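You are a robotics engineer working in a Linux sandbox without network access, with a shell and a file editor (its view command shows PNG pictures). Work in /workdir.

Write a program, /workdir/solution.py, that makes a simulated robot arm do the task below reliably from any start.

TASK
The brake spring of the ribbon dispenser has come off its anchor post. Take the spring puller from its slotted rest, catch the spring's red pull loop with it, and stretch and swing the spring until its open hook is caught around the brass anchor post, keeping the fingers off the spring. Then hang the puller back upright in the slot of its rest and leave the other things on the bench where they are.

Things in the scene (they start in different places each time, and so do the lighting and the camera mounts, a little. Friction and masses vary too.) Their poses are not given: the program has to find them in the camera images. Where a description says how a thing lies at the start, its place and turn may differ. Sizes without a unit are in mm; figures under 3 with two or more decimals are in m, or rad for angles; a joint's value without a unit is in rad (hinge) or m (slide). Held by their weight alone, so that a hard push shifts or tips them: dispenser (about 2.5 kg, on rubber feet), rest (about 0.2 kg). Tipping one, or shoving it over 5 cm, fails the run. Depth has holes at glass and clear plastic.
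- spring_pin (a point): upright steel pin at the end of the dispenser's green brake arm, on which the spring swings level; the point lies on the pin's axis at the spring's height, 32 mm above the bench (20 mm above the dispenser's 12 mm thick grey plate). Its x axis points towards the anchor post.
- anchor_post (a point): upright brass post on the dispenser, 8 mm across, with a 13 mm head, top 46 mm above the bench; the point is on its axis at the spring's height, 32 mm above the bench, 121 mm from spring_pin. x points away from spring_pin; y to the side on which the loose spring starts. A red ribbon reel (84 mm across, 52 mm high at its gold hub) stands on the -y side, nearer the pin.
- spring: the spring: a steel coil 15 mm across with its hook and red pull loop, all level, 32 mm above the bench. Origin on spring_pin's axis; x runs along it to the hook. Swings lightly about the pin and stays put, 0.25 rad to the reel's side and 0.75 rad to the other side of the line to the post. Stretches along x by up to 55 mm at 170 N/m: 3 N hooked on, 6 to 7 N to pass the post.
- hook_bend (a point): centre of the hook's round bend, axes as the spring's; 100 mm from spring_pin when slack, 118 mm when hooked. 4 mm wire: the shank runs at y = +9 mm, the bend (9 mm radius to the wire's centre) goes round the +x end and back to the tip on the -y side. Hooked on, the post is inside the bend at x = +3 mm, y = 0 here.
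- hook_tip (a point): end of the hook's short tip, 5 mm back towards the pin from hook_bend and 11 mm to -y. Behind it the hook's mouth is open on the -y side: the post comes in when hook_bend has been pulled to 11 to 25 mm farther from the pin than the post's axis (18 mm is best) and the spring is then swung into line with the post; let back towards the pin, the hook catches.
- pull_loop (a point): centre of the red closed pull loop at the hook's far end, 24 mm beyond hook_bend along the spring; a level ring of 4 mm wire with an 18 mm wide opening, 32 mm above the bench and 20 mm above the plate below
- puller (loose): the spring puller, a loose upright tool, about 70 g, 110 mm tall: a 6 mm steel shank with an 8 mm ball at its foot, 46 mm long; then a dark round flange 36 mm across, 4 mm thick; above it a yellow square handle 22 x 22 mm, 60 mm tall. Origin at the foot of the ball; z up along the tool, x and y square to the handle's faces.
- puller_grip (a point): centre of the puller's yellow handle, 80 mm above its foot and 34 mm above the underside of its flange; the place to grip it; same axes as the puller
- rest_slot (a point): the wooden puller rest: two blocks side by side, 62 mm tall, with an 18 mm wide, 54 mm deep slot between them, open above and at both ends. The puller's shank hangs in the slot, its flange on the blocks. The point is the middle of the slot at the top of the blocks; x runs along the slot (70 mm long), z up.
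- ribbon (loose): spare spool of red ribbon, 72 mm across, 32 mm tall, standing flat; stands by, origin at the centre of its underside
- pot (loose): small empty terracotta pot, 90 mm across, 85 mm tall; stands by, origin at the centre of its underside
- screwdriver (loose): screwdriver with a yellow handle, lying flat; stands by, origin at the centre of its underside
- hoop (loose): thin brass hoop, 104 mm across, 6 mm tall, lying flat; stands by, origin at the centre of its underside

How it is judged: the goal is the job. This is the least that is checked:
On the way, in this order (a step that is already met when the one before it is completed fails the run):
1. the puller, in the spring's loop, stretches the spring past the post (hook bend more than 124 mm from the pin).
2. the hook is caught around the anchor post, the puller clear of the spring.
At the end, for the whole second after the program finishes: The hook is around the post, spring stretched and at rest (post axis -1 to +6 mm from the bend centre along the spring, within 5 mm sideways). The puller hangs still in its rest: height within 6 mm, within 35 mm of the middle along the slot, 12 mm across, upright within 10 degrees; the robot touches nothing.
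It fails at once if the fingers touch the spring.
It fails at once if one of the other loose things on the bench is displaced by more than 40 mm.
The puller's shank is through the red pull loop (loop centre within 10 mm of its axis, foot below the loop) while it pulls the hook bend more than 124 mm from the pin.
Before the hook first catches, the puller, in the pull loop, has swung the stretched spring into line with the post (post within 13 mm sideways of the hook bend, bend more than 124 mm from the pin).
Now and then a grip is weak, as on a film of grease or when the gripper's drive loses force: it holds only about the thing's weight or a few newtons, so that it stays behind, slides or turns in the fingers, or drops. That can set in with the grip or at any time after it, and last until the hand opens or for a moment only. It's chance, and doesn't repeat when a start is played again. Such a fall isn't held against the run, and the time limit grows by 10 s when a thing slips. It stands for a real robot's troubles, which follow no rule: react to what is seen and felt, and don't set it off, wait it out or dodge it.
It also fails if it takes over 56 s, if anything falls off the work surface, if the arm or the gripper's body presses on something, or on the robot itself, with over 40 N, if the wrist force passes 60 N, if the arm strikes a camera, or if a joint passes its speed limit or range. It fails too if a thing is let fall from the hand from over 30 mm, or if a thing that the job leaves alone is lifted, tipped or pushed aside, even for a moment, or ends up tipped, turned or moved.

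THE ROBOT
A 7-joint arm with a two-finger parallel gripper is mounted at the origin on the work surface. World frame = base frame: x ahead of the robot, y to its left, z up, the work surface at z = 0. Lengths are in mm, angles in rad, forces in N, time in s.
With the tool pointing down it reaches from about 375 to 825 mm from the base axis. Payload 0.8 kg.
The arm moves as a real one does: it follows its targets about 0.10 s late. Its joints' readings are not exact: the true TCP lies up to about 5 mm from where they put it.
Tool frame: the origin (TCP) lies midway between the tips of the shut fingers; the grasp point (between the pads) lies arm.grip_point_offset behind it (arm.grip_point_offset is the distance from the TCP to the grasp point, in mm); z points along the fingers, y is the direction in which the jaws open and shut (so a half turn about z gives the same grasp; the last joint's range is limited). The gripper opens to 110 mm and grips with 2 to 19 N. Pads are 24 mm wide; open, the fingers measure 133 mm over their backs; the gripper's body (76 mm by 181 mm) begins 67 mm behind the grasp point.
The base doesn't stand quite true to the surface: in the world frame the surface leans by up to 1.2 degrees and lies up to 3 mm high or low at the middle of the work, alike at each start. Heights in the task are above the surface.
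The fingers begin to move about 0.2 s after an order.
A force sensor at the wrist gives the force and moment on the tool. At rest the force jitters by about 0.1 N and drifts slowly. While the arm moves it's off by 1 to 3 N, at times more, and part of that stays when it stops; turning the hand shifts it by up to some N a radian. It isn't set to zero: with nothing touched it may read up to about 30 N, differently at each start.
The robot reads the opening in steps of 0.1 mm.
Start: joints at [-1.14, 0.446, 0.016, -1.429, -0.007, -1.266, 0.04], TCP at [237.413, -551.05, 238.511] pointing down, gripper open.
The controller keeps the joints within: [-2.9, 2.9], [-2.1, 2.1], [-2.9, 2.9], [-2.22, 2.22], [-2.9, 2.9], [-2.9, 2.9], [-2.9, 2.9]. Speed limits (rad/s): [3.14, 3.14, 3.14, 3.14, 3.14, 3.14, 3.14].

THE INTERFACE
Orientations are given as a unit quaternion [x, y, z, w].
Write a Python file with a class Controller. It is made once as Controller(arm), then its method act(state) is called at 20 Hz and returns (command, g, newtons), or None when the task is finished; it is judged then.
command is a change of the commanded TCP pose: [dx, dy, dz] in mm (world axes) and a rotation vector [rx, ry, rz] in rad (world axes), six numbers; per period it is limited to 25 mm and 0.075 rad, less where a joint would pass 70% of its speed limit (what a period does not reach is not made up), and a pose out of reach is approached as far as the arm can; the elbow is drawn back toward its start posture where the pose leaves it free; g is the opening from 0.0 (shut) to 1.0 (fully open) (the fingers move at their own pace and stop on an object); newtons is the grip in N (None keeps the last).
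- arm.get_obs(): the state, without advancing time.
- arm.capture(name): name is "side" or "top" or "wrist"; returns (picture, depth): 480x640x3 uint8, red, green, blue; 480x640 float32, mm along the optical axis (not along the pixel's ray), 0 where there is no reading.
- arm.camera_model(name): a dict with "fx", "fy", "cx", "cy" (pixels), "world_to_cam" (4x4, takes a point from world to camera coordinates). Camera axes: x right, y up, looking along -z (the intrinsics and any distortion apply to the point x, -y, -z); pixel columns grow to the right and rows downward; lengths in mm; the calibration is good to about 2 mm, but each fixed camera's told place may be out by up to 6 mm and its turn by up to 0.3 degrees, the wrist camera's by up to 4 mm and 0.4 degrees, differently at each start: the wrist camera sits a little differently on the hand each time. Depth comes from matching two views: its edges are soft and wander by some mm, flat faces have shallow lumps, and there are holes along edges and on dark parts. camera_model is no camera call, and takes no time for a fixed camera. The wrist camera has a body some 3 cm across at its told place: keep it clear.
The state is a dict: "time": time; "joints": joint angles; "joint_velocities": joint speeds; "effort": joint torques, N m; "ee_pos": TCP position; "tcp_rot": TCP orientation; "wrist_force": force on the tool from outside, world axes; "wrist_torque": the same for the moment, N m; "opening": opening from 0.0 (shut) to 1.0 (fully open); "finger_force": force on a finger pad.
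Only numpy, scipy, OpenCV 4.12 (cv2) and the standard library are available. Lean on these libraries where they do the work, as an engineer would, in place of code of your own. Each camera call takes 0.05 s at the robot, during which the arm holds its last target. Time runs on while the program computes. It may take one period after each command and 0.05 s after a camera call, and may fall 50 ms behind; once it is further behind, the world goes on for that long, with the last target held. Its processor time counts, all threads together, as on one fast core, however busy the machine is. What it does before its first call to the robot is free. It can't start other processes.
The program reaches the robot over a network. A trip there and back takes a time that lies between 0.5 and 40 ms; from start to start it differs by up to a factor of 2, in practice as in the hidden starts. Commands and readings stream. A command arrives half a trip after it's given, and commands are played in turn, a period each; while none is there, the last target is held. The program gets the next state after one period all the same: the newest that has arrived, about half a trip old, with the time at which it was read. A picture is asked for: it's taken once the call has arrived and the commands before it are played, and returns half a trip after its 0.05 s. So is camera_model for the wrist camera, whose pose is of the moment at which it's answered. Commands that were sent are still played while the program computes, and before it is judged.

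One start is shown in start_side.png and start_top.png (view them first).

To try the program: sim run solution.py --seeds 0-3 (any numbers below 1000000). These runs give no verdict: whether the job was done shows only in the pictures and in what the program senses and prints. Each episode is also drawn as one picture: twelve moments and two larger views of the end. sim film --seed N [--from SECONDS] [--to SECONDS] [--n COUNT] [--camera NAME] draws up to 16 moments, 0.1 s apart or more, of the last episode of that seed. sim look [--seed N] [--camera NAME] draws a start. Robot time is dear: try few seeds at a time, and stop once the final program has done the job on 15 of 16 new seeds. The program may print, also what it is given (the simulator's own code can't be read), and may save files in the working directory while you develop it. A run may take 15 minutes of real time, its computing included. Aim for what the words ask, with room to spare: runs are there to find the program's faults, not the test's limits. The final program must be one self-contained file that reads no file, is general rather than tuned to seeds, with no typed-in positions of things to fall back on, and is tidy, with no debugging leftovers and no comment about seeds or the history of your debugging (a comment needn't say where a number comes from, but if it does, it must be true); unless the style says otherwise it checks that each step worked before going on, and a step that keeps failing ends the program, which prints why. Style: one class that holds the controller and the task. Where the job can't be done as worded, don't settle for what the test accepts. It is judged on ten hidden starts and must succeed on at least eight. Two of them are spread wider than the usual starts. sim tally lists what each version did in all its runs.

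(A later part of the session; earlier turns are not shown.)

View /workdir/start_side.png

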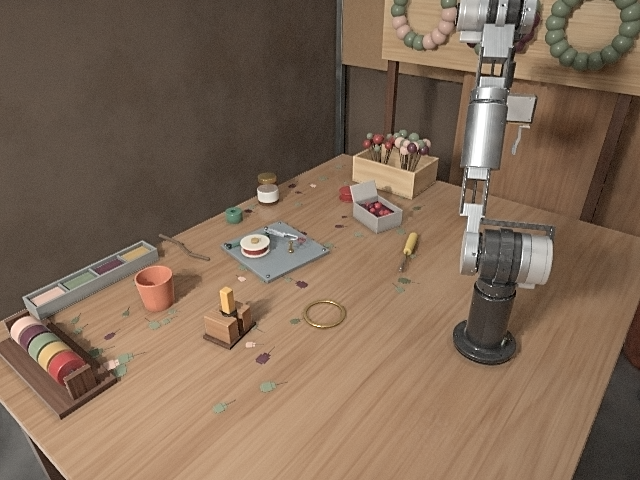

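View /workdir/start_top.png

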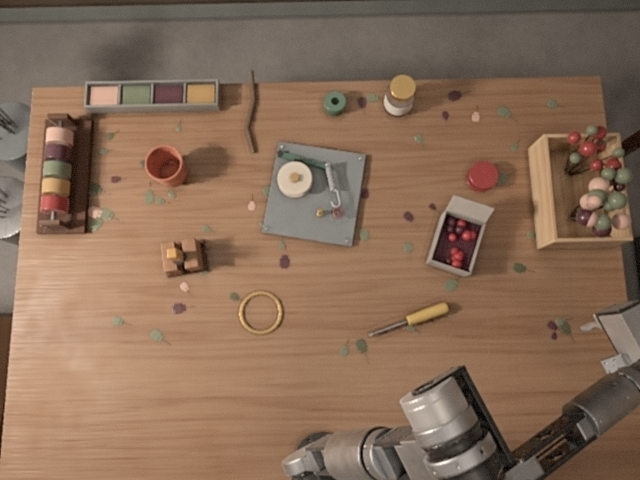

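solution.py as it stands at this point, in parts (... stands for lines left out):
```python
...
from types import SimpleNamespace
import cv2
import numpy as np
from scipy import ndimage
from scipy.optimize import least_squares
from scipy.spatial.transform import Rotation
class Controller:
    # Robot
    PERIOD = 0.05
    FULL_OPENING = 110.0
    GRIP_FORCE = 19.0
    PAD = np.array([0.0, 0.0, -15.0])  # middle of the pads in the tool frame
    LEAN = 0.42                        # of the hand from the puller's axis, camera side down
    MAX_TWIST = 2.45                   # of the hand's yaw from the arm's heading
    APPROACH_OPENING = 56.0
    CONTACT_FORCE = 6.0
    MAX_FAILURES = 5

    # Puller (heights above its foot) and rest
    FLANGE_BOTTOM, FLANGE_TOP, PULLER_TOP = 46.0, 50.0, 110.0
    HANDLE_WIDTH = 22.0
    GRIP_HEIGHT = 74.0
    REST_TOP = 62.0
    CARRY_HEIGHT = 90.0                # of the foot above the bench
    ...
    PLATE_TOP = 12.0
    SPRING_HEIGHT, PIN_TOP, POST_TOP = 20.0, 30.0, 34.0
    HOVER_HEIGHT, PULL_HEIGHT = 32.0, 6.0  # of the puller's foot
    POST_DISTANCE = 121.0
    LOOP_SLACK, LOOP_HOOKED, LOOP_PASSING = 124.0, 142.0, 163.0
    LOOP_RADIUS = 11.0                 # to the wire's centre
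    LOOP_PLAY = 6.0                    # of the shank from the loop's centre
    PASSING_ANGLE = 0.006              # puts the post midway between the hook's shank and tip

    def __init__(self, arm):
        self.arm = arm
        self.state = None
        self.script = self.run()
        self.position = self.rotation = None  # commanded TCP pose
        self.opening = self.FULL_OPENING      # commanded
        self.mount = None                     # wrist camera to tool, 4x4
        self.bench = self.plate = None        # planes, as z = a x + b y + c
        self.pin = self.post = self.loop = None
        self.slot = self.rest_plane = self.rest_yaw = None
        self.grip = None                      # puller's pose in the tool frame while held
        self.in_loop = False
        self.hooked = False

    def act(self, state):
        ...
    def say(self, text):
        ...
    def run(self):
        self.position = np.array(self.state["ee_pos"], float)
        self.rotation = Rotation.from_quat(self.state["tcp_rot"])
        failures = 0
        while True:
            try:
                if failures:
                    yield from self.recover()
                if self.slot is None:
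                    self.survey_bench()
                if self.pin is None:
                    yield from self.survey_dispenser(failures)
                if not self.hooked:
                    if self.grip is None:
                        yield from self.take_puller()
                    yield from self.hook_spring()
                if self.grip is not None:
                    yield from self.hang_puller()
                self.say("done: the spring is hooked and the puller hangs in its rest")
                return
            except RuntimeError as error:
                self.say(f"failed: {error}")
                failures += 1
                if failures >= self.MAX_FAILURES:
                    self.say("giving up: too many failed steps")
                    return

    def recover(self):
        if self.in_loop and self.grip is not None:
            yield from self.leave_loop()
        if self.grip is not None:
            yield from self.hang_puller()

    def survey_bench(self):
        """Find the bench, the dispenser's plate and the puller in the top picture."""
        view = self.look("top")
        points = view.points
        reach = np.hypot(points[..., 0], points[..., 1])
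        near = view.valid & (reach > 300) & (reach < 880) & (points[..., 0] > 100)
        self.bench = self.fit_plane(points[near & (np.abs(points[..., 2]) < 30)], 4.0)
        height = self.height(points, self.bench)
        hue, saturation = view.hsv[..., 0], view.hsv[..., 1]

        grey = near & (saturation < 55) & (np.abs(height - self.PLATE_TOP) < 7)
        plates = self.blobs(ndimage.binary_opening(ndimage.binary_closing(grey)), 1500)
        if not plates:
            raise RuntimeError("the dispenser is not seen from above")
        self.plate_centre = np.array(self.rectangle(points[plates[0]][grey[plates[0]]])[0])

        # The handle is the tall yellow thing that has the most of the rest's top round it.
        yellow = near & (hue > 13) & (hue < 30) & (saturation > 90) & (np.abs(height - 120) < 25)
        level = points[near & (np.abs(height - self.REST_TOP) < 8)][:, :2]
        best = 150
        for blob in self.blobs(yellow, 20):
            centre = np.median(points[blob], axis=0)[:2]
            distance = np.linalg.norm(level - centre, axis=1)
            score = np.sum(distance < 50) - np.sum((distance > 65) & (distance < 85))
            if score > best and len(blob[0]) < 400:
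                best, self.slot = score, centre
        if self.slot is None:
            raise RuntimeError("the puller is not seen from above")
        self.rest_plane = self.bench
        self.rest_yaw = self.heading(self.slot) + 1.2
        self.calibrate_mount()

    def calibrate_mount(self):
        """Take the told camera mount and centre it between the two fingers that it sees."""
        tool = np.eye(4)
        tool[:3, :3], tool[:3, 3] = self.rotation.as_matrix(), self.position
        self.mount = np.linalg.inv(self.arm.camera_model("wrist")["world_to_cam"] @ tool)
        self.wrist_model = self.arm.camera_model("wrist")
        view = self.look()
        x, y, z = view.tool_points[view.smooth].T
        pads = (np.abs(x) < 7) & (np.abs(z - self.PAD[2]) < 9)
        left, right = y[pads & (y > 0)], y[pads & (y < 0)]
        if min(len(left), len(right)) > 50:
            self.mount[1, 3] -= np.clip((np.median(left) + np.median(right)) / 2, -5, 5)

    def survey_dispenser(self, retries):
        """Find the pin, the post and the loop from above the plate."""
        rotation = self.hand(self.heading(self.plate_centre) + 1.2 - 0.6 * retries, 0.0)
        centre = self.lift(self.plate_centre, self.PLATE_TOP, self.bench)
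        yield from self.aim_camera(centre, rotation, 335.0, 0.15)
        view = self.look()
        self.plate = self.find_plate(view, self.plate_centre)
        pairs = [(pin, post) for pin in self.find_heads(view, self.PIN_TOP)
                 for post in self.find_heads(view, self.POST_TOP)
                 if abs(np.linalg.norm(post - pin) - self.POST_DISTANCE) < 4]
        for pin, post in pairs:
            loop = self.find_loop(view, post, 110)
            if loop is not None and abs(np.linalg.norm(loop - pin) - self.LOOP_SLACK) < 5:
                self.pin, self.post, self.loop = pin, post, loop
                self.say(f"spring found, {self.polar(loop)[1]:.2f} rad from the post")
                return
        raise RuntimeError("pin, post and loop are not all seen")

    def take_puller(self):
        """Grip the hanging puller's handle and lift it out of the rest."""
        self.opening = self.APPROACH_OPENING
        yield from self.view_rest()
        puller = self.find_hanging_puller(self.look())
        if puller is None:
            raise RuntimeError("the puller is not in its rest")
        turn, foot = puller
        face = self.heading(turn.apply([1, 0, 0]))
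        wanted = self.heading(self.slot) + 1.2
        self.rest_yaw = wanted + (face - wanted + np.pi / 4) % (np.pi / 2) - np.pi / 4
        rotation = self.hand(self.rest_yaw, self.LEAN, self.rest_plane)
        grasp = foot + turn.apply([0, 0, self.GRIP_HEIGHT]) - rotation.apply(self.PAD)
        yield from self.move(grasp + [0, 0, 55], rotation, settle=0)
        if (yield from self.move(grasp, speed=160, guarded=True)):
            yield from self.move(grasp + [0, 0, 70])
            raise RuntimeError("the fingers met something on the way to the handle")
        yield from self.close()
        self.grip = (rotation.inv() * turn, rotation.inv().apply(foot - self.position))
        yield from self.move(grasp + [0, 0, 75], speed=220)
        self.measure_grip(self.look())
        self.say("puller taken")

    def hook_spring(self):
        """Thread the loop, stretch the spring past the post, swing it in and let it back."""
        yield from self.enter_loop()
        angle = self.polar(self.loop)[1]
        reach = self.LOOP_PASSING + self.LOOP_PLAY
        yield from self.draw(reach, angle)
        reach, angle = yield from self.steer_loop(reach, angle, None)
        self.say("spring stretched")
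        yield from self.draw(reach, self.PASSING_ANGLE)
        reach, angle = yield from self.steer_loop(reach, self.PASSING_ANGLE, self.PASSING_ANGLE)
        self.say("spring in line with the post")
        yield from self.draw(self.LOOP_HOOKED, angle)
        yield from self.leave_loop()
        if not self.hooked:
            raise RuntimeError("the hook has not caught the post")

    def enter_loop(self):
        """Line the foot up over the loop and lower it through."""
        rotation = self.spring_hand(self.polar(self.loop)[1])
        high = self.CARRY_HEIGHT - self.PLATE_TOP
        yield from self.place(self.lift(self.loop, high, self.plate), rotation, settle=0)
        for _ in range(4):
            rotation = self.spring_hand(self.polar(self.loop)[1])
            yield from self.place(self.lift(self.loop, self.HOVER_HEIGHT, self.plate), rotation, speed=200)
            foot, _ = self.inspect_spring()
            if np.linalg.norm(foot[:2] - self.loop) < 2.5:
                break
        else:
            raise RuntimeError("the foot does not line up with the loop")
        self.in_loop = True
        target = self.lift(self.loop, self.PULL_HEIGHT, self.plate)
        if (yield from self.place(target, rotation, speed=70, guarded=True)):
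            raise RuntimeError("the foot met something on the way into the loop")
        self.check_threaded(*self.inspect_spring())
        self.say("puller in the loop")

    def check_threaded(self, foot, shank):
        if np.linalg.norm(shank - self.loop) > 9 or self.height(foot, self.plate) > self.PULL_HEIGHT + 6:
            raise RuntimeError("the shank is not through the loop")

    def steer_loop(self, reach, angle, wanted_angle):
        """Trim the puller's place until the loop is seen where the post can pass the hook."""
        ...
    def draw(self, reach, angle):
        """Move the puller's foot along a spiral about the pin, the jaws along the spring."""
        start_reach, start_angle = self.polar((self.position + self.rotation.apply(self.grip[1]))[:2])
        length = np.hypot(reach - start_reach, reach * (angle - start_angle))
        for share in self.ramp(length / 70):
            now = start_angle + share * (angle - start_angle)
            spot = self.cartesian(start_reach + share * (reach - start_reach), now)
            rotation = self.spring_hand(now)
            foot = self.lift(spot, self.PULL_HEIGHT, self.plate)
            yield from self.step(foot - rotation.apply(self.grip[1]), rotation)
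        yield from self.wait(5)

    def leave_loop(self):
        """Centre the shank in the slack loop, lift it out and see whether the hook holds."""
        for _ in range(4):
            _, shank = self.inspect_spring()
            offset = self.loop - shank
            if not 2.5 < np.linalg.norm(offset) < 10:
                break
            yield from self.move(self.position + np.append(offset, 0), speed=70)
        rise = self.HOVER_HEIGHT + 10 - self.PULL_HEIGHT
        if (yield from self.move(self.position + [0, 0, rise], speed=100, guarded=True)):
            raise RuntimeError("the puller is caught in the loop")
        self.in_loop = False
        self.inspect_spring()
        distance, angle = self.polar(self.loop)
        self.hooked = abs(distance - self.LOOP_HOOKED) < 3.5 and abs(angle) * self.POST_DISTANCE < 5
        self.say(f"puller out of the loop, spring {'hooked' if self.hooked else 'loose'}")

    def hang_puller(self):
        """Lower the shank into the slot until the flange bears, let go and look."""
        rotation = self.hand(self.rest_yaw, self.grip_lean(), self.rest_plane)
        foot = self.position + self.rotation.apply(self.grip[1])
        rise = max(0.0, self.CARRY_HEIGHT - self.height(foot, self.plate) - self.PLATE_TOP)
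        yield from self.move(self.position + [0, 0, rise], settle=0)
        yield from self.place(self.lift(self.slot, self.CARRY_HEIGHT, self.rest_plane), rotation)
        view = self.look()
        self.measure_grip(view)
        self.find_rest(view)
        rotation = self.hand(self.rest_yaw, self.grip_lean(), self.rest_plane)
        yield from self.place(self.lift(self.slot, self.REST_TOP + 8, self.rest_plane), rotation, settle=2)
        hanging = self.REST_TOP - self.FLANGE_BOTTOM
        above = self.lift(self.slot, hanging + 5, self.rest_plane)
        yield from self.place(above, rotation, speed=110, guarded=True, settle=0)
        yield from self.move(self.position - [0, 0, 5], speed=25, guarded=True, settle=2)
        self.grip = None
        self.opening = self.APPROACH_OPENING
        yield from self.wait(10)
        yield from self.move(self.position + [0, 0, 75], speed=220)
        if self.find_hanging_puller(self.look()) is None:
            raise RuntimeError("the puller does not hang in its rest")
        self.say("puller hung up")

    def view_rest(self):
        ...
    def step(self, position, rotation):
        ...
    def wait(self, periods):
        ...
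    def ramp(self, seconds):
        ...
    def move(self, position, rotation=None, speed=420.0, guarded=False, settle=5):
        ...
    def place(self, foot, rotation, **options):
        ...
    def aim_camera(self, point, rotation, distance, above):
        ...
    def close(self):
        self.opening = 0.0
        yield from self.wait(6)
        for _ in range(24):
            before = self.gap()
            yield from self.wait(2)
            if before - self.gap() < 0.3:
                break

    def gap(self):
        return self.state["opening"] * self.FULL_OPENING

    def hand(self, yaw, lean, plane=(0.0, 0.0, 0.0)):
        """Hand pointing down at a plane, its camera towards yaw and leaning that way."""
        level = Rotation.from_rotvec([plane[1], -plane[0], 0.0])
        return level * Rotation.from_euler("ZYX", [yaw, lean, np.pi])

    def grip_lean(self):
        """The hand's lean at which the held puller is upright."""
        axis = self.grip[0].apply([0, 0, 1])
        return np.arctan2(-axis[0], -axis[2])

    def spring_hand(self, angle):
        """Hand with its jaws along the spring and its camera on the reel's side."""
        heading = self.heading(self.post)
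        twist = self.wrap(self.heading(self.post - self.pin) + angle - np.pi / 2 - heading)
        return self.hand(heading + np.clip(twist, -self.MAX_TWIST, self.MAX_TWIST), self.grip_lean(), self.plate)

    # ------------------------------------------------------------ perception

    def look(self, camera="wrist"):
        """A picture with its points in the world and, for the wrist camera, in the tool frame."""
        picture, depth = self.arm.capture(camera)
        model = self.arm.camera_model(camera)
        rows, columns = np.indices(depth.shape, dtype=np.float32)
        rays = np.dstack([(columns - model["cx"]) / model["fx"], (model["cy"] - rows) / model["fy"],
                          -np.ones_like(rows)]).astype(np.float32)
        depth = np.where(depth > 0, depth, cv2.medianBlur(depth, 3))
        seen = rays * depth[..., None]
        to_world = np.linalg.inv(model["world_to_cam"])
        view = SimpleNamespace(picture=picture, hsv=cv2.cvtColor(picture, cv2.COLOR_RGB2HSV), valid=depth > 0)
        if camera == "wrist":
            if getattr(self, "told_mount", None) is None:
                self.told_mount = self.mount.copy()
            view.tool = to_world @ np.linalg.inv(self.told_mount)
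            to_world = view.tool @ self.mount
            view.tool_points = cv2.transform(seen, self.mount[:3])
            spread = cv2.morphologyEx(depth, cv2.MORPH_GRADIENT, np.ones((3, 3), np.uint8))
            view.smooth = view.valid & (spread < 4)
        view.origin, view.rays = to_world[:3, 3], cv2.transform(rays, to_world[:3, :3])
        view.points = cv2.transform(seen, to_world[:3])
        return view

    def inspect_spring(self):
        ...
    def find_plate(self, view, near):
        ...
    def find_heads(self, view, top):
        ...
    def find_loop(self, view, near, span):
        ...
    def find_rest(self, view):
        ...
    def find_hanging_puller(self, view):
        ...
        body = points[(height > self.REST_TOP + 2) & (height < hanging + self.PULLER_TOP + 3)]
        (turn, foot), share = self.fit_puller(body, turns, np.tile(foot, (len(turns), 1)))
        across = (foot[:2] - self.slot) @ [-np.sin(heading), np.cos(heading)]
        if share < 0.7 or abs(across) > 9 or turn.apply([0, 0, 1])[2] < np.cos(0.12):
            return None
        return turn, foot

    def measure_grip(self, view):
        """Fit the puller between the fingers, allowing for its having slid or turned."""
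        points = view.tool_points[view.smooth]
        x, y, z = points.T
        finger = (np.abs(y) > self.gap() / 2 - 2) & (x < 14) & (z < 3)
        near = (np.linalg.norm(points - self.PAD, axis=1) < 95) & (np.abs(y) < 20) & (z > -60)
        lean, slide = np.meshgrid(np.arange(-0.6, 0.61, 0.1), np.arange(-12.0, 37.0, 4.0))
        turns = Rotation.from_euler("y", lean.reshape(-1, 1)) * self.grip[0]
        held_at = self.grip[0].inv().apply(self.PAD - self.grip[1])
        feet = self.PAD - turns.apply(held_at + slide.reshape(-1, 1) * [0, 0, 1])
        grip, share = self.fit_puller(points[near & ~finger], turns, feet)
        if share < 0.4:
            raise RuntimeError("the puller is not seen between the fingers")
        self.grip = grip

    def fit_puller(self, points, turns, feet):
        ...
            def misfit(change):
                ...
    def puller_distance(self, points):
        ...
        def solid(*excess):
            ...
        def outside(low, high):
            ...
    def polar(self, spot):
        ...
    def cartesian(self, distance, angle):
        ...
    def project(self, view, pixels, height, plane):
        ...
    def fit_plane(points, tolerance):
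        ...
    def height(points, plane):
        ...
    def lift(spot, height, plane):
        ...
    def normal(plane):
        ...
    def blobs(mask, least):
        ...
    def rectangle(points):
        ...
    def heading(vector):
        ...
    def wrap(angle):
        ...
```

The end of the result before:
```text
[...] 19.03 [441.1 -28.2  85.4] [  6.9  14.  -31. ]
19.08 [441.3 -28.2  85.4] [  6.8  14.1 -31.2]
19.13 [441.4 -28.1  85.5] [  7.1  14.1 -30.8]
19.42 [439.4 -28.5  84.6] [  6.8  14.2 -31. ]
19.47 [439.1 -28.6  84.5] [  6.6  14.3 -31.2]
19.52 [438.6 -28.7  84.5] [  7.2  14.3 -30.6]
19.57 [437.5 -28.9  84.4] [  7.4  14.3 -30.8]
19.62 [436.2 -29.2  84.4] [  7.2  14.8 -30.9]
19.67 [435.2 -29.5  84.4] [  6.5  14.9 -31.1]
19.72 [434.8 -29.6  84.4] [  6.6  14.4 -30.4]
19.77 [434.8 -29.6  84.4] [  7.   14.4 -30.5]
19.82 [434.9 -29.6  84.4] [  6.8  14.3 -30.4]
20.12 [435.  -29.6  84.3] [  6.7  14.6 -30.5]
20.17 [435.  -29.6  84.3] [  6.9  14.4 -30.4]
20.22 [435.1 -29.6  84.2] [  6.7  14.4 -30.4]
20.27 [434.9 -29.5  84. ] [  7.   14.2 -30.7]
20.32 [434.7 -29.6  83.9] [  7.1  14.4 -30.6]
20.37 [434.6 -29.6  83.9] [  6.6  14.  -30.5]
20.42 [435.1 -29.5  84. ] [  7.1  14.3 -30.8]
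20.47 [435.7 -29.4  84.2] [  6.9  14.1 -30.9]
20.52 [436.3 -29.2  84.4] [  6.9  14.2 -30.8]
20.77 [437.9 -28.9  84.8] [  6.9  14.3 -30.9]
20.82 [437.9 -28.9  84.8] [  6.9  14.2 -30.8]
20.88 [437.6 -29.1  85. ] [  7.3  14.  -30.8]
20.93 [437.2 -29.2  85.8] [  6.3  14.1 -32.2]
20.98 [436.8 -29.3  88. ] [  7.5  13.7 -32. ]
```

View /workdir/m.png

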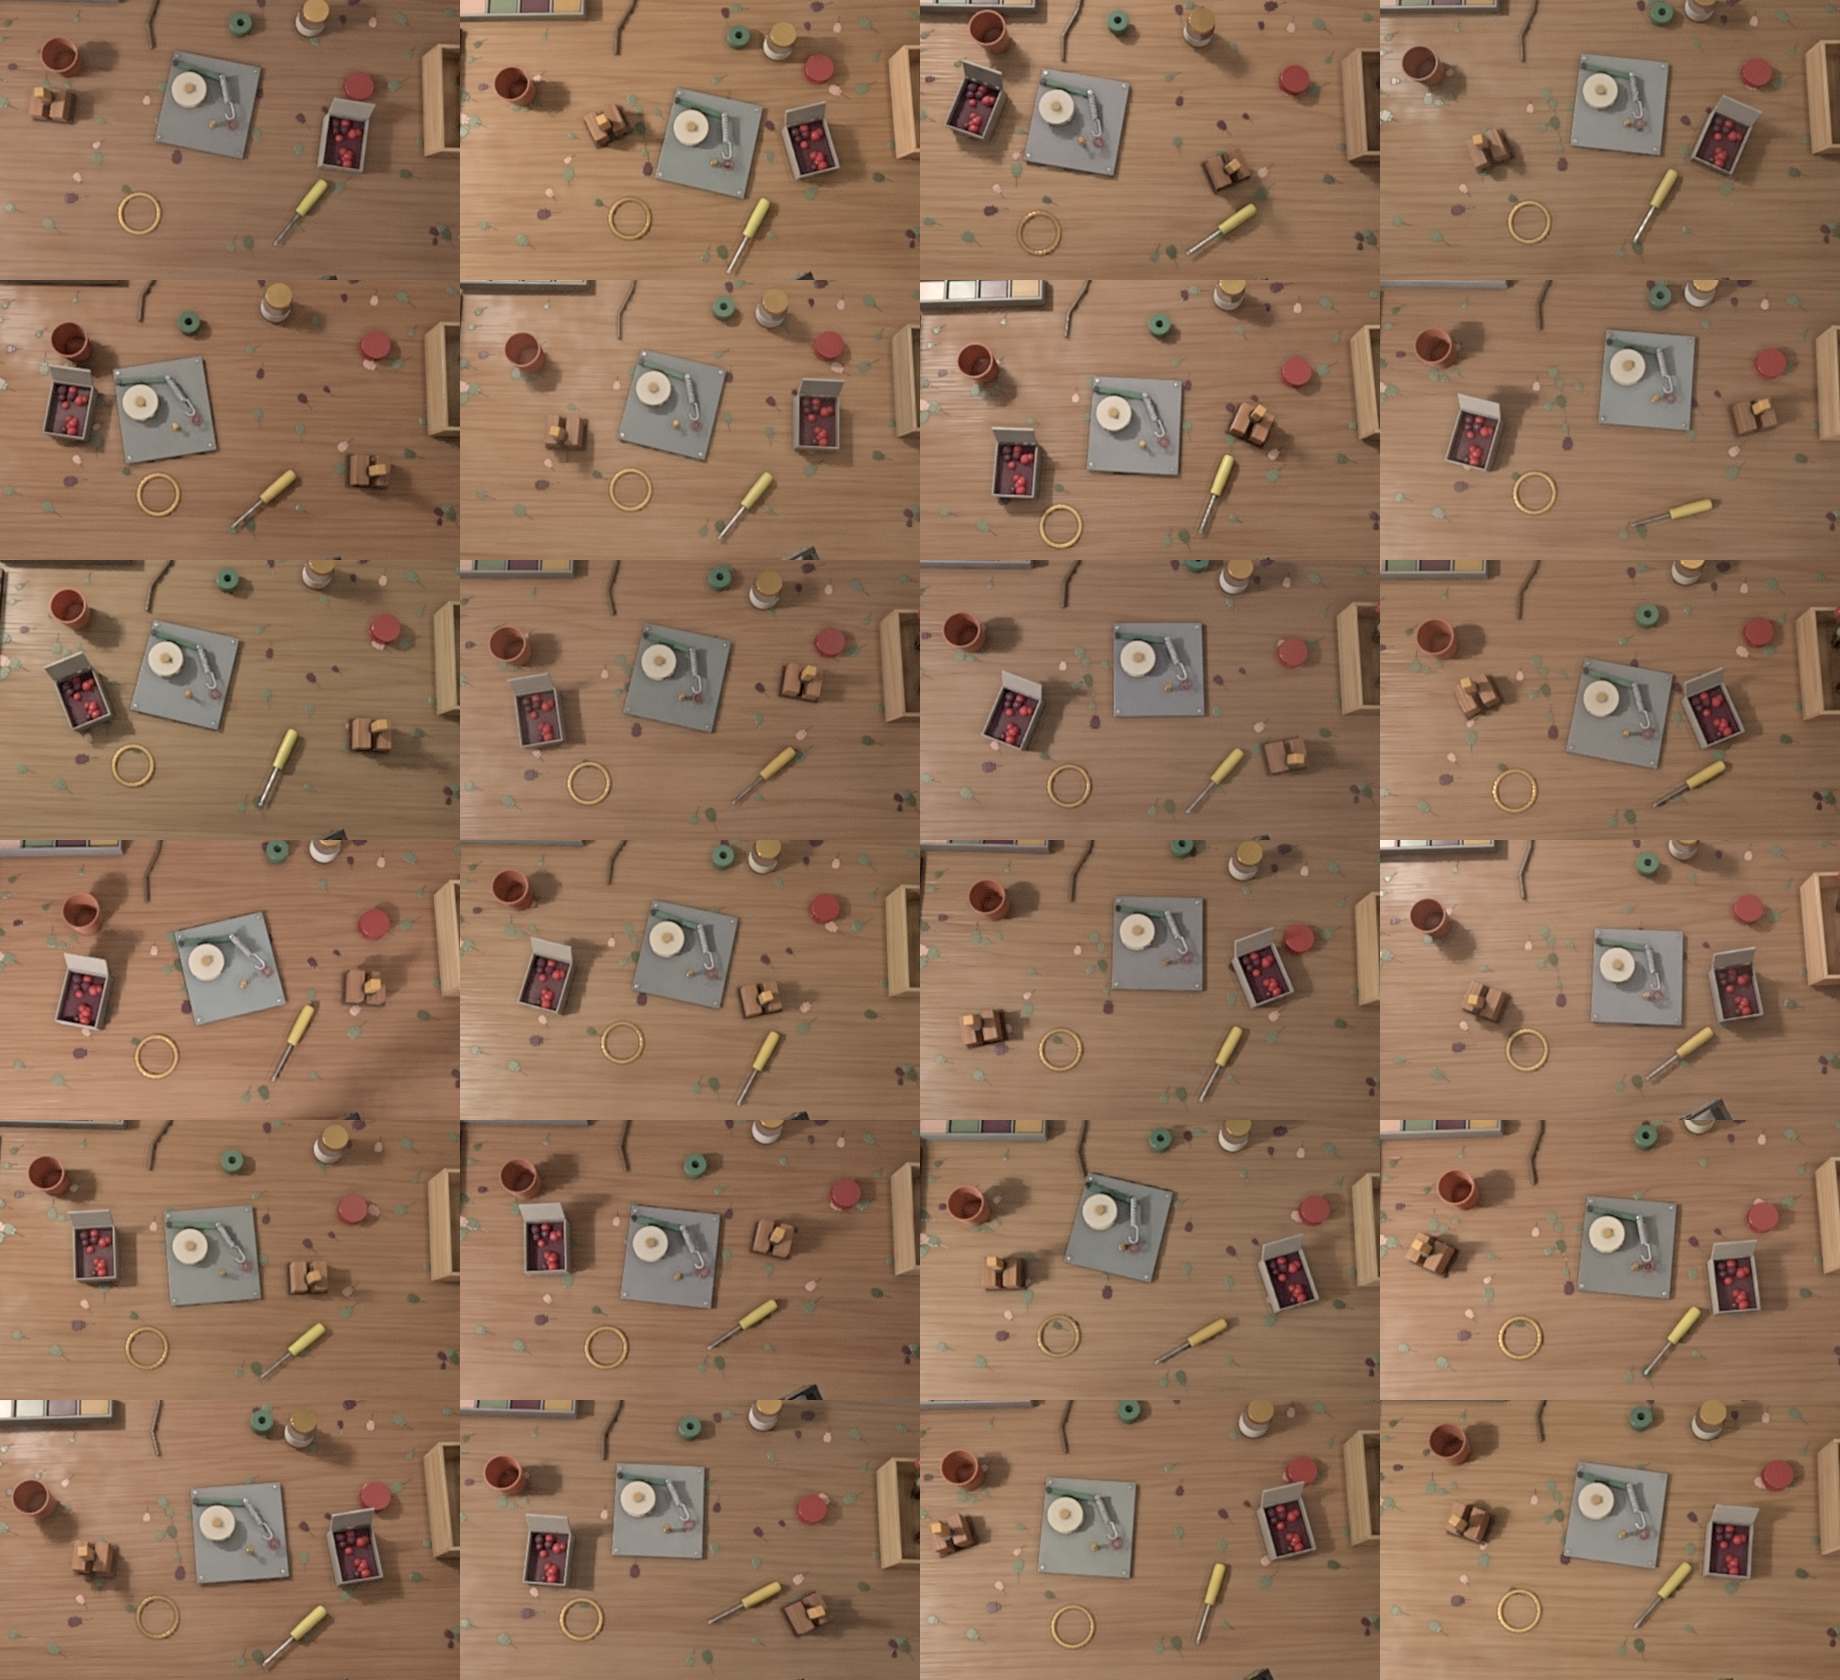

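```bash
cd /workdir; cat > ed.py <<'E'
import re
s=open('solution.py').read()
def rep(a,b):
    global s
    assert s.count(a)==1,(s.count(a),a)
    s=s.replace(a,b)
def fn(name,new):
    global s
    m=re.search(r'    def %s\(.*?(?=\n    (def |@static|# ---))'%name,s,re.S)
    s=s[:m.start()]+new.strip('\n')+'\n'+s[m.end():] if new else s[:m.start()]+s[m.end()+1:]
E
cat > p1.py <<'E'
exec(open('ed.py').read())
rep("    MAX_TWIST = 2.45                   # of the hand's yaw from the arm's heading\n",
"    HAND_LENGTH = 289.0                # from the wrist's centre to the TCP\n    WRIST_MIN_REACH = 410.0            # from the base axis, short of the elbow's limit\n")
rep("PASSING_ANGLE = 0.006              # puts the post midway between the hook's shank and tip","PASSING_ANGLE = 0.01               # puts the post midway between the hook's shank and tip\n    CLEAR_ANGLE = 0.22                 # the hook slides by the post without touching\n    ARM_GIVE = 3.0                     # under the stretched spring's pull")
rep("        self.mount = None                     # wrist camera to tool, 4x4\n","        self.mount = self.told_mount = None   # wrist camera to tool, 4x4\n        self.side = None                      # of the spring that the camera looks from, +1 or -1\n")
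rep("        self.pin = self.post = self.loop = None\n","        self.plate_centre = self.pin = self.post = self.loop = None\n")
rep("        self.in_loop = False\n        self.hooked = False\n\n","        self.slipped = False                  # since the fingers last closed\n        self.in_loop = False\n        self.hooked = False\n\n")
rep("""            if getattr(self, "told_mount", None) is None:
                self.told_mount = self.mount.copy()
""","")
rep("""        self.wrist_model = self.arm.camera_model("wrist")\n""","        self.told_mount = self.mount.copy()\n")
rep("        self.rest_yaw = self.heading(self.slot) + 1.2\n","")
rep("self.heading(self.plate_centre) + 1.2 - 0.6 * retries, 0.0)","self.heading(self.plate_centre) - 0.7 + 0.6 * retries, 0.0)")
rep("335.0, 0.15","345.0, 0.18")
rep("""                self.say(f"spring found""","""                outward = self.wrap(self.heading(pin - (post + loop) / 2) - self.heading(post))
                self.side = 1 if outward < 0 else -1
                self.rest_yaw = self.heading(self.slot) + 0.7 * self.side
                self.say(f"spring found""")
rep("        wanted = self.heading(self.slot) + 1.2\n","        wanted = self.heading(self.slot) + 0.7 * self.side\n")
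fn('recover','''
    def recover(self):
        """After a failed step, free the puller; hang it up if its grip is in doubt."""
        if self.grip is None:
            self.in_loop = False
            yield from self.move(self.position + [0, 0, 60])
        elif self.in_loop:
            yield from self.slacken()
            if self.slipped:
                yield from self.renew_grip()
            yield from self.leave_loop()
        if self.grip is not None and (self.slipped or not self.grip_is_good()):
            yield from self.hang_puller()
''')
rep('''                if not self.hooked:
                    if self.grip is None:
                        yield from self.take_puller()
''','''                if not self.hooked:
                    if self.grip is None:
                        yield from self.take_puller()
''')
rep('''        self.measure_grip(self.look())
        self.say("puller taken")''','''        self.measure_grip(self.look(), tolerance=8.0)
        self.check_grip()
        self.say("puller taken")''')
fn('hook_spring','''
    def hook_spring(self):
        """Thread the loop, stretch the spring past the post, swing it in and let it back."""
        yield from self.enter_loop()
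        reach = self.LOOP_PASSING + self.LOOP_PLAY + self.ARM_GIVE
        reach, _ = yield from self.steer_loop(reach, self.polar(self.loop)[1], line_up=False)
        self.say("spring stretched")
        yield from self.steer_loop(reach, self.PASSING_ANGLE, line_up=True)
        self.say("spring in line with the post")
        yield from self.draw(self.LOOP_HOOKED, 0.0)
        yield from self.leave_loop()
        if not self.hooked:
            raise RuntimeError("the hook has not caught the post")

    def view_spring(self):
        """Hold the puller just behind the loop and the post, so that both are seen."""
        rotation = self.spring_hand(self.polar(self.loop)[1])
        forward = rotation.apply([1, 0, 0])[:2]
        forward /= np.linalg.norm(forward)
        spot = self.loop + forward * (min(0.0, (self.post - self.loop) @ forward) - 5)
        foot = self.held_foot()
        if np.linalg.norm(foot[:2] - spot) > 100:
            high = self.lift(spot, self.CARRY_HEIGHT - self.PLATE_TOP, self.plate)
            yield from self.place(high, rotation, settle=0)
        yield from self.place(self.lift(spot, self.POST_TOP + 14, self.plate), rotation, speed=200)
        self.inspect_spring()
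        distance, angle = self.polar(self.loop)
        self.hooked = abs(distance - self.LOOP_HOOKED) < 3.5 and abs(angle) * self.POST_DISTANCE < 5
''')
fn('enter_loop','''
    def enter_loop(self):
        """Line the foot up over the loop and lower it through."""
        rotation = self.spring_hand(self.polar(self.loop)[1])
        yield from self.place(self.lift(self.loop, self.POST_TOP + 10, self.plate), rotation, speed=200, settle=0)
        for _ in range(4):
            yield from self.place(self.lift(self.loop, self.HOVER_HEIGHT, self.plate), rotation, speed=100)
            foot, _ = self.inspect_spring()
            self.check_grip()
            if np.linalg.norm(foot[:2] - self.loop) < 2.5:
                break
        else:
            raise RuntimeError("the foot does not line up with the loop")
        self.in_loop = True
        target = self.lift(self.loop, self.PULL_HEIGHT, self.plate)
        if (yield from self.place(target, rotation, speed=70, guarded=True, settle=3)):
            raise RuntimeError("the foot met something on the way into the loop")
        self.check_threaded()
        self.say("puller in the loop")
''')
rep('''                    yield from self.hook_spring()
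''','''                    yield from self.view_spring()
                if not self.hooked:
                    yield from self.hook_spring()
''')
fn('check_threaded','''
    def check_threaded(self):
        foot, shank = self.inspect_spring()
        self.check_grip()
        if np.linalg.norm(shank - self.loop) > 9.5 or self.height(foot, self.plate) > self.PULL_HEIGHT + 6:
            raise RuntimeError("the shank is not through the loop")

    def check_grip(self):
        if self.slipped:
            raise RuntimeError("the puller has slipped in the fingers")

    def grip_is_good(self):
        """Whether the puller sits low enough and square enough in the fingers to pull with."""
        x, _, z = self.grip[0].inv().apply(self.PAD - self.grip[1])
        return abs(z - self.GRIP_HEIGHT) < 12 and abs(self.grip_lean() - self.LEAN) < 0.2
'''.replace("x, _, z = self.grip[0].inv().apply(self.PAD - self.grip[1])","z = self.grip[0].inv().apply(self.PAD - self.grip[1])[2]"))
fn('steer_loop','''
    def steer_loop(self, reach, angle, line_up):
        """Draw the puller to a place, and trim that until the loop is seen where it should be."""
        for _ in range(4):
            yield from self.draw(reach, angle)
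            self.check_threaded()
            distance, seen_angle = self.polar(self.loop)
            short = self.LOOP_PASSING - distance
            aside = self.PASSING_ANGLE - seen_angle if line_up else 0.0
            if abs(short) < 3.5 and abs(aside) * self.POST_DISTANCE < 2.5:
                return reach, angle
            if abs(short) > 12 or abs(aside) > 0.1:
                break
            reach, angle = reach + 0.7 * short, angle + 0.7 * aside
        raise RuntimeError("the loop does not follow the puller")
''')
rep("self.polar((self.position + self.rotation.apply(self.grip[1]))[:2])","self.polar(self.held_foot()[:2])")
fn('leave_loop','''
    def slacken(self):
        """Let the spring back: onto the post if the hook is in line with it, else beside it."""
        self.inspect_spring()
        distance, angle = self.polar(self.loop)
        if distance < self.LOOP_SLACK + 3:
            return
        if distance > self.LOOP_HOOKED - 3 and abs(angle) * self.POST_DISTANCE < 7:
            spots = [self.cartesian(self.LOOP_HOOKED, 0.0)]
        else:
            angle = max(angle, self.CLEAR_ANGLE)
            spots = [self.cartesian(distance + self.LOOP_PLAY, angle), self.cartesian(self.LOOP_SLACK, angle)]
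        for spot in spots:
            offset = spot - self.held_foot()[:2]
            yield from self.move(self.position + np.append(offset, 0), speed=100, settle=2)

    def renew_grip(self):
        """Stand the puller on the plate and open the fingers too briefly for it to topple."""
        foot, _ = self.inspect_spring()
        yield from self.move(self.position - [0, 0, self.height(foot, self.plate)], speed=40, guarded=True, settle=2)
        grip, self.grip = self.grip, None
        self.opening = self.gap() + 8
        yield from self.wait(2)
        yield from self.close()
        self.grip = grip
        yield from self.wait(1)
        self.inspect_spring()
        self.slipped = False
        self.say("grip renewed")

    def leave_loop(self):
        """Centre the shank in the slack loop, lift it out and see whether the hook holds."""
        for _ in range(3):
            _, shank = self.inspect_spring()
            self.check_grip()
            offset = self.loop - shank
            if not 3 < np.linalg.norm(offset) < 10:
                break
            yield from self.move(self.position + np.append(0.6 * offset, 0), speed=70)
        for rise in (14.0, 28.0):
            if (yield from self.move(self.position + [0, 0, rise], speed=100, guarded=True, settle=2)):
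                raise RuntimeError("the puller is caught in the loop")
            self.measure_grip(self.look())
            self.check_grip()
        self.in_loop = False
        yield from self.view_spring()
        self.say(f"puller out of the loop, spring {'hooked' if self.hooked else 'loose'}")
''')
rep('''        foot = self.position + self.rotation.apply(self.grip[1])
        rise = max(0.0, self.CARRY_HEIGHT - self.height(foot, self.plate) - self.PLATE_TOP)
''','''        rise = max(0.0, self.CARRY_HEIGHT - self.height(self.held_foot(), self.plate) - self.PLATE_TOP)
''')
rep('''    def gap(self):''','''    def held_foot(self):
        return self.position + self.rotation.apply(self.grip[1])

    def gap(self):''')
rep('''        self.opening = 0.0
        yield from self.wait(6)''','''        self.opening, self.slipped = 0.0, False
        yield from self.wait(6)''')
fn('spring_hand','''
    def spring_hand(self, angle):
        """Hand with its jaws along the spring, as nearly as the wrist's least reach allows."""
        spot = self.cartesian(self.LOOP_PASSING + self.LOOP_PLAY, angle)
        heading, reach = self.heading(spot), np.linalg.norm(spot)
        twist = self.wrap(self.heading(self.pin - spot) + self.side * np.pi / 2 - heading)
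        offset = (self.HAND_LENGTH + self.GRIP_HEIGHT / 3) * np.sin(self.LEAN)
        most = np.arccos(np.clip((self.WRIST_MIN_REACH**2 - reach**2 - offset**2) / (2 * reach * offset), -0.5, 0.7))
        return self.hand(heading + np.clip(twist, -most, most), self.grip_lean(), self.plate)
'''.replace("(self.HAND_LENGTH + self.GRIP_HEIGHT / 3)","self.HAND_LENGTH"))
rep("def measure_grip(self, view):","def measure_grip(self, view, tolerance=3.0):")
rep('''        points = view.tool_points[view.smooth]
        x, y, z = points.T
        finger''','''        points = view.tool_points[view.smooth & (self.height(view.points, self.plate) > 3)]
        x, y, z = points.T
        finger''')
rep('''        if share < 0.4:
            raise RuntimeError("the puller is not seen between the fingers")
''','''        if share < 0.4:
            raise RuntimeError("the puller is not seen between the fingers")
        if np.linalg.norm(grip[1] - self.grip[1]) > tolerance:
            self.slipped = True
''')
open('solution.py','w').write(s)
E
python3 p1.py; sed -i 's/def measure_grip(s, v):/def measure_grip(s, v, **k):/; s/measure_grip(v);/measure_grip(v,**k);/' dbg.txt; cat solution.py dbg.txt > dev.py; sim run dev.py --seeds 1-4
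```

```text
seed 1: ran (25.0 s, 1.19 s of it while the program computed)
  peaks (forces smoothed over 0.04 s; joint_speed as a share of its limit): {'wrist_N': 7.31, 'joint_speed': 0.29}
  printed:
      2.8 s  spring found, 0.33 rad from the post
          rest [ 530.61 -394.52] 0.06
          grip [29.53  0.07 52.15] lean 0.418 side 0.017 share 0.98 gap 21.9 ff 19.0
      7.4 s  puller taken
          grip [29.56 -0.08 52.18] lean 0.418 side 0.016 share 0.92 gap 21.9 ff 19.0
          loop 122.4 lat 38.2 shank-loop [-22.03  37.7 ] foot h 48.8 post [482.84 -64.22] F [  3.45 -17.72  -9.04]
          grip [29.58  0.26 52.16] lean 0.417 side 0.015 share 0.87 gap 21.9 ff 19.0
          loop 122.2 lat 37.8 shank-loop [ 1.67 -2.49] foot h 33.8 post [482.84 -64.22] F [  3.46 -17.43  -9.09]
          grip [29.32  0.39 52.2 ] lean 0.415 side 0.012 share 0.88 gap 21.9 ff 19.0
          loop 122.4 lat 38.3 shank-loop [-0.48  0.49] foot h 32.4 post [482.84 -64.22] F [  3.39 -17.51  -9.63]
          grip [29.43 -0.33 52.23] lean 0.417 side 0.020 share 0.86 gap 21.9 ff 19.0
          loop 122.3 lat 38.2 shank-loop [-0.01 -0.39] foot h 6.5 post [482.84 -64.22] F [  3.19 -17.47  -9.75]
     11.6 s  puller in the loop
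          grip [29.25  0.17 52.33] lean 0.413 side 0.016 share 0.90 gap 21.9 ff 19.0
          loop 162.6 lat 38.2 shank-loop [-6.49 -3.89] foot h 7.2 post [482.67 -65.05] F [  9.26 -13.57 -10.38]
     13.1 s  spring stretched
          grip [29.15  0.09 52.36] lean 0.412 side 0.018 share 0.89 gap 21.9 ff 19.0
          loop 162.6 lat 4.0 shank-loop [-7.32 -1.98] foot h 7.7 post [482.64 -64.69] F [  9.46 -15.97 -10.53]
          grip [29.09  0.16 52.35] lean 0.411 side 0.017 share 0.90 gap 21.9 ff 19.0
          loop 162.6 lat 2.1 shank-loop [-7.4  -1.85] foot h 7.8 post [482.34 -64.53] F [  9.55 -16.26 -10.88]
     15.3 s  spring in line with the post
          grip [29.29  0.47 52.33] lean 0.414 side 0.012 share 0.88 gap 21.9 ff 19.0
          loop 139.8 lat -0.4 shank-loop [-5.92 -3.43] foot h 6.3 post [483.42 -63.99] F [  2.69 -17.78  -9.6 ]
          grip [29.26 -0.09 52.27] lean 0.413 side 0.017 share 0.78 gap 21.9 ff 19.0
          loop 140.2 lat -0.1 shank-loop [0.85 0.29] foot h 6.6 post [483.16 -63.87] F [  2.37 -18.02  -9.71]
          grip [29.25 -0.27 52.29] lean 0.413 side 0.019 share 0.79 gap 21.9 ff 19.0
          grip [29.47 -0.12 52.2 ] lean 0.417 side 0.019 share 0.92 gap 21.9 ff 19.0
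          grip [29.27  0.07 52.28] lean 0.414 side 0.018 share 0.93 gap 21.9 ff 19.0
          loop 140.3 lat -0.3 shank-loop [1.09 3.98] foot h 49.1 post [482.83 -63.71] F [  2.59 -18.2   -9.41]
     18.7 s  puller out of the loop, spring hooked
          grip [29.47 -0.42 52.33] lean 0.415 side 0.022 share 0.96 gap 21.9 ff 19.0
          rest [ 531.18 -394.01] 0.03
          rest [ 530.64 -395.22] 0.03
     23.5 s  puller hung up
     23.5 s  done: the spring is hooked and the puller hangs in its rest
    saved 523_-16 qmin [-1.14  0.14  0.02 -1.92 -0.07 -1.6   0.04] qmax [-0.14  0.84  0.28 -1.06  0.39 -1.02  0.9 ]
seed 2: ran (26.23 s, 1.02 s of it while the program computed)
  peaks (forces smoothed over 0.04 s; joint_speed as a share of its limit): {'wrist_N': 7.61, 'joint_speed': 0.49}
  printed:
      2.9 s  spring found, 0.42 rad from the post
          rest [ 607.43 -247.02] 2.91
          grip [31.34  0.32 53.84] lean 0.414 side -0.017 share 0.97 gap 21.9 ff 18.9
      7.5 s  puller taken
          grip [31.51  0.14 53.64] lean 0.417 side -0.019 share 0.97 gap 21.9 ff 18.9
          loop 122.3 lat 51.9 shank-loop [-4.08 -1.12] foot h 48.5 post [463.01  20.97] F [ -1.53  -6.31 -27.85]
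          grip [31.53 -0.03 53.71] lean 0.417 side -0.016 share 0.83 gap 21.9 ff 18.9
          loop 122.3 lat 51.8 shank-loop [ 1.61 -0.33] foot h 33.1 post [463.15  20.95] F [ -1.39  -6.63 -27.48]
          grip [31.19 -0.09 53.83] lean 0.412 side -0.016 share 0.76 gap 21.9 ff 18.9
          loop 122.3 lat 52.1 shank-loop [-1.39 -1.19] foot h 6.6 post [463.01  21.23] F [ -1.63  -6.18 -27.13]
     11.9 s  puller in the loop
          grip [31.75  0.47 53.54] lean 0.419 side -0.023 share 0.89 gap 21.9 ff 19.0
          loop 161.0 lat 51.0 shank-loop [-6.94 -1.49] foot h 7.6 post [462.51  20.86] F [  4.77  -4.95 -28.22]
     13.4 s  spring stretched
          grip [31.82  0.68 53.48] lean 0.421 side -0.026 share 0.90 gap 21.9 ff 19.1
          loop 163.5 lat 5.0 shank-loop [-6.81  1.25] foot h 8.8 post [461.56  22.44] F [  5.84  -7.32 -27.61]
          grip [31.75  0.75 53.61] lean 0.420 side -0.025 share 0.89 gap 21.9 ff 19.1
          loop 164.6 lat 1.0 shank-loop [-6.71  1.39] foot h 8.4 post [461.63  22.52] F [  5.45  -7.56 -27.12]
     16.0 s  spring in line with the post
          grip [31.62 -0.35 53.65] lean 0.417 side -0.014 share 0.88 gap 21.9 ff 19.0
          loop 139.2 lat 1.4 shank-loop [-6.84  0.88] foot h 6.7 post [462.1   22.28] F [ -0.92  -5.73 -27.7 ]
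          grip [31.54  0.5  53.73] lean 0.416 side -0.023 share 0.82 gap 21.9 ff 19.0
          loop 139.4 lat 1.6 shank-loop [0.42 1.31] foot h 6.7 post [462.15  22.44] F [ -1.55  -6.11 -27.79]
          grip [31.39  0.44 53.84] lean 0.414 side -0.023 share 0.80 gap 21.9 ff 19.0
          grip [31.71  0.1  53.61] lean 0.418 side -0.017 share 0.94 gap 21.9 ff 19.0
          grip [31.54  0.78 53.75] lean 0.415 side -0.023 share 0.94 gap 21.9 ff 19.0
          loop 139.4 lat 1.4 shank-loop [ 1.83 -3.87] foot h 48.9 post [462.1   21.41] F [ -1.37  -5.99 -27.64]
     19.4 s  puller out of the loop, spring hooked
          grip [31.64  0.21 53.77] lean 0.417 side -0.018 share 0.97 gap 21.9 ff 19.0
          rest [ 607.85 -245.66] 2.91
          rest [ 607.25 -246.59] 2.91
     24.7 s  puller hung up
     24.7 s  done: the spring is hooked and the puller hangs in its rest
    saved 521_38 qmin [-1.14  0.09 -0.28 -2.19 -0.58 -1.68 -1.08] qmax [ 0.52  0.94  0.33 -0.96  0.05 -0.7   0.87]
seed 3: ran (26.62 s, 1.15 s of it while the program computed)
  peaks (forces smoothed over 0.04 s; joint_speed as a share of its limit): {'wrist_N': 6.59, 'joint_speed': 0.32}
  printed:
      2.9 s  spring found, 0.25 rad from the post
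          rest [414.67 359.39] 0.22
          grip [30.3   0.1  52.81] lean 0.414 side 0.015 share 0.97 gap 21.9 ff 19.0
      7.2 s  puller taken
          grip [30.35 -0.15 52.78] lean 0.415 side 0.018 share 0.92 gap 21.9 ff 19.0
          loop 123.8 lat 29.4 shank-loop [-8.29 35.02] foot h 48.7 post [499.59  10.78] F [ 8.54 -0.18 -0.08]
          grip [30.15  0.06 52.85] lean 0.412 side 0.017 share 0.86 gap 21.9 ff 19.0
          loop 124.7 lat 29.2 shank-loop [1.9  0.09] foot h 32.7 post [499.59  10.78] F [ 8.   -0.39 -0.81]
          grip [30.3   0.45 52.8 ] lean 0.414 side 0.011 share 0.87 gap 21.9 ff 19.0
          loop 124.0 lat 29.5 shank-loop [-1.5  -0.64] foot h 6.0 post [499.59  10.78] F [ 8.1  -0.49 -0.84]
     11.3 s  puller in the loop
          grip [29.51 -2.2  53.84] lean 0.397 side 0.044 share 0.88 gap 22.4 ff 19.0
          loop 159.9 lat 29.3 shank-loop [-7.11 -1.37] foot h 6.7 post [499.25  10.02] F [14.48  1.65 -0.69]
     12.7 s  spring stretched
          grip [27.82 -2.37 55.59] lean 0.365 side 0.047 share 0.91 gap 22.5 ff 19.0
          loop 161.2 lat 1.7 shank-loop [-7.55  0.11] foot h 6.7 post [498.69  10.17] F [15.09 -0.2  -0.44]
     13.9 s  spring in line with the post
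          grip [25.53  0.72 58.34] lean 0.321 side 0.010 share 0.90 gap 21.9 ff 19.0
          loop 141.2 lat -0.2 shank-loop [-7.17  0.52] foot h 4.3 post [499.14  11.7 ] F [ 8.97 -0.6  -0.21]
     14.9 s  failed: the puller has slipped in the fingers
          grip [25.54  0.46 58.36] lean 0.321 side 0.013 share 0.90 gap 21.9 ff 19.0
          loop 140.9 lat -0.4 shank-loop [-6.51  1.48] foot h 4.4 post [499.04  10.87] F [ 8.97 -0.6  -0.21]
          grip [25.51 -0.01 58.39] lean 0.321 side 0.017 share 0.84 gap 21.9 ff 19.0
          loop 141.4 lat -0.9 shank-loop [-0.52 -0.96] foot h 4.7 post [499.12  10.22] F [ 9.2  -0.53 -0.6 ]
          grip [25.67  0.14 58.7 ] lean 0.246 side 0.014 share 0.89 gap 21.9 ff 18.3
          loop 142.9 lat -1.1 shank-loop [-0.49 -3.62] foot h -0.5 post [500.43  10.2 ] F [ 8.84 -0.51  2.11]
     16.6 s  grip renewed
          grip [25.12  0.02 58.57] lean 0.240 side 0.013 share 0.88 gap 21.9 ff 18.3
          loop 142.3 lat -0.8 shank-loop [-0.94 -3.2 ] foot h -0.5 post [500.08  10.49] F [ 8.84 -0.51  2.11]
          grip [24.93  0.07 58.59] lean 0.237 side 0.013 share 0.87 gap 21.9 ff 18.2
          loop 142.5 lat -0.9 shank-loop [-0.57 -1.12] foot h -0.1 post [500.18  10.76] F [ 8.63 -0.36 -0.42]
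          grip [25.25 -0.07 58.46] lean 0.241 side 0.014 share 0.86 gap 21.9 ff 18.2
          grip [25.3  -0.04 58.49] lean 0.242 side 0.016 share 0.94 gap 21.9 ff 18.2
          grip [25.21 -0.03 58.52] lean 0.242 side 0.015 share 0.98 gap 21.9 ff 18.2
          loop 141.5 lat -0.4 shank-loop [4.03 4.81] foot h 50.6 post [498.21  11.13] F [ 8.56 -0.7  -0.54]
     19.2 s  puller out of the loop, spring hooked
          grip [25.3   0.07 58.52] lean 0.241 side 0.014 share 0.98 gap 21.9 ff 18.2
          rest [413.97 360.74] 0.22
          rest [413.55 360.88] 0.23
     25.0 s  puller hung up
     25.0 s  done: the spring is hooked and the puller hangs in its rest
    saved 547_35 qmin [-1.14  0.12 -0.17 -1.99 -0.09 -1.49  0.04] qmax [ 0.62  0.69  0.45 -1.42  0.51 -0.88  1.33]
seed 4: ran (25.77 s, 1.0 s of it while the program computed)
  peaks (forces smoothed over 0.04 s; joint_speed as a share of its limit): {'wrist_N': 7.11, 'joint_speed': 0.32}
  printed:
      3.0 s  spring found, 0.42 rad from the post
          rest [592.95 335.62] 0.36
          grip [27.92  0.51 53.52] lean 0.411 side -0.019 share 0.97 gap 21.9 ff 19.0
      7.9 s  puller taken
          grip [28.02  0.26 53.48] lean 0.411 side -0.019 share 0.92 gap 21.9 ff 19.0
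          loop 122.1 lat 50.0 shank-loop [-10.37  51.7 ] foot h 49.0 post [538.48 -15.51] F [-21.59  -1.98  -7.28]
          grip [28.14  0.25 53.41] lean 0.414 side -0.014 share 0.87 gap 21.9 ff 19.0
          loop 123.1 lat 49.9 shank-loop [ 1.93 -0.97] foot h 33.4 post [538.48 -15.51] F [-20.96  -1.05  -7.28]
          grip [28.    0.36 53.53] lean 0.412 side -0.019 share 0.86 gap 21.9 ff 19.0
          loop 122.6 lat 50.7 shank-loop [-0.71  0.38] foot h 6.1 post [538.48 -15.51] F [-21.51  -1.67  -7.08]
     11.9 s  puller in the loop
          grip [27.96  0.4  53.41] lean 0.412 side -0.019 share 0.89 gap 21.9 ff 19.0
          loop 160.8 lat 50.0 shank-loop [-6.7  -0.67] foot h 7.6 post [537.38 -16.95] F [-14.7    0.36  -8.37]
     13.4 s  spring stretched
          grip [28.06  0.72 53.42] lean 0.413 side -0.025 share 0.89 gap 21.9 ff 19.0
          loop 161.2 lat 5.0 shank-loop [-7.02  1.75] foot h 7.5 post [537.86 -15.72] F [-14.87  -2.34  -8.88]
          grip [28.24  0.75 53.28] lean 0.416 side -0.020 share 0.90 gap 21.9 ff 19.0
          loop 161.5 lat 2.4 shank-loop [-7.08  1.75] foot h 8.0 post [537.79 -15.62] F [-15.01  -2.57  -8.37]
     15.9 s  spring in line with the post
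          grip [28.    0.86 53.48] lean 0.412 side -0.022 share 0.85 gap 21.9 ff 19.0
          loop 139.9 lat -0.4 shank-loop [-4.74  0.1 ] foot h 6.1 post [538.73 -15.67] F [-21.36  -1.22  -7.35]
          grip [27.84  0.23 53.47] lean 0.411 side -0.017 share 0.78 gap 21.9 ff 19.0
          loop 140.0 lat -0.3 shank-loop [ 1.04 -0.28] foot h 6.7 post [538.19 -15.55] F [-21.32  -0.79  -7.33]
          grip [28.28  0.04 53.36] lean 0.416 side -0.012 share 0.77 gap 21.9 ff 19.0
          grip [28.26  0.1  53.39] lean 0.414 side -0.018 share 0.91 gap 21.9 ff 19.0
          grip [28.15  0.41 53.44] lean 0.413 side -0.019 share 0.91 gap 21.9 ff 19.0
          loop 140.0 lat -0.2 shank-loop [3.09 3.81] foot h 49.7 post [537.84 -15.61] F [-21.53  -0.85  -7.31]
     19.4 s  puller out of the loop, spring hooked
          grip [28.14  0.38 53.5 ] lean 0.413 side -0.019 share 0.97 gap 21.9 ff 19.0
          rest [593.44 335.8 ] 0.35
          rest [592.22 336.42] 0.37
     24.2 s  puller hung up
     24.2 s  done: the spring is hooked and the puller hangs in its rest
    saved 586_-1 qmin [-1.14  0.19  0.02 -1.96 -0.1  -1.7   0.04] qmax [ 0.26  0.89  0.45 -0.91  0.56 -0.81  1.35]
seed 1 drawn, picture: /workdir/pics/film_12_1.png
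seed 2 drawn, picture: /workdir/pics/film_12_2.png
seed 3 drawn, picture: /workdir/pics/film_12_3.png
seed 4 drawn, picture: /workdir/pics/film_12_4.png
4 run
```

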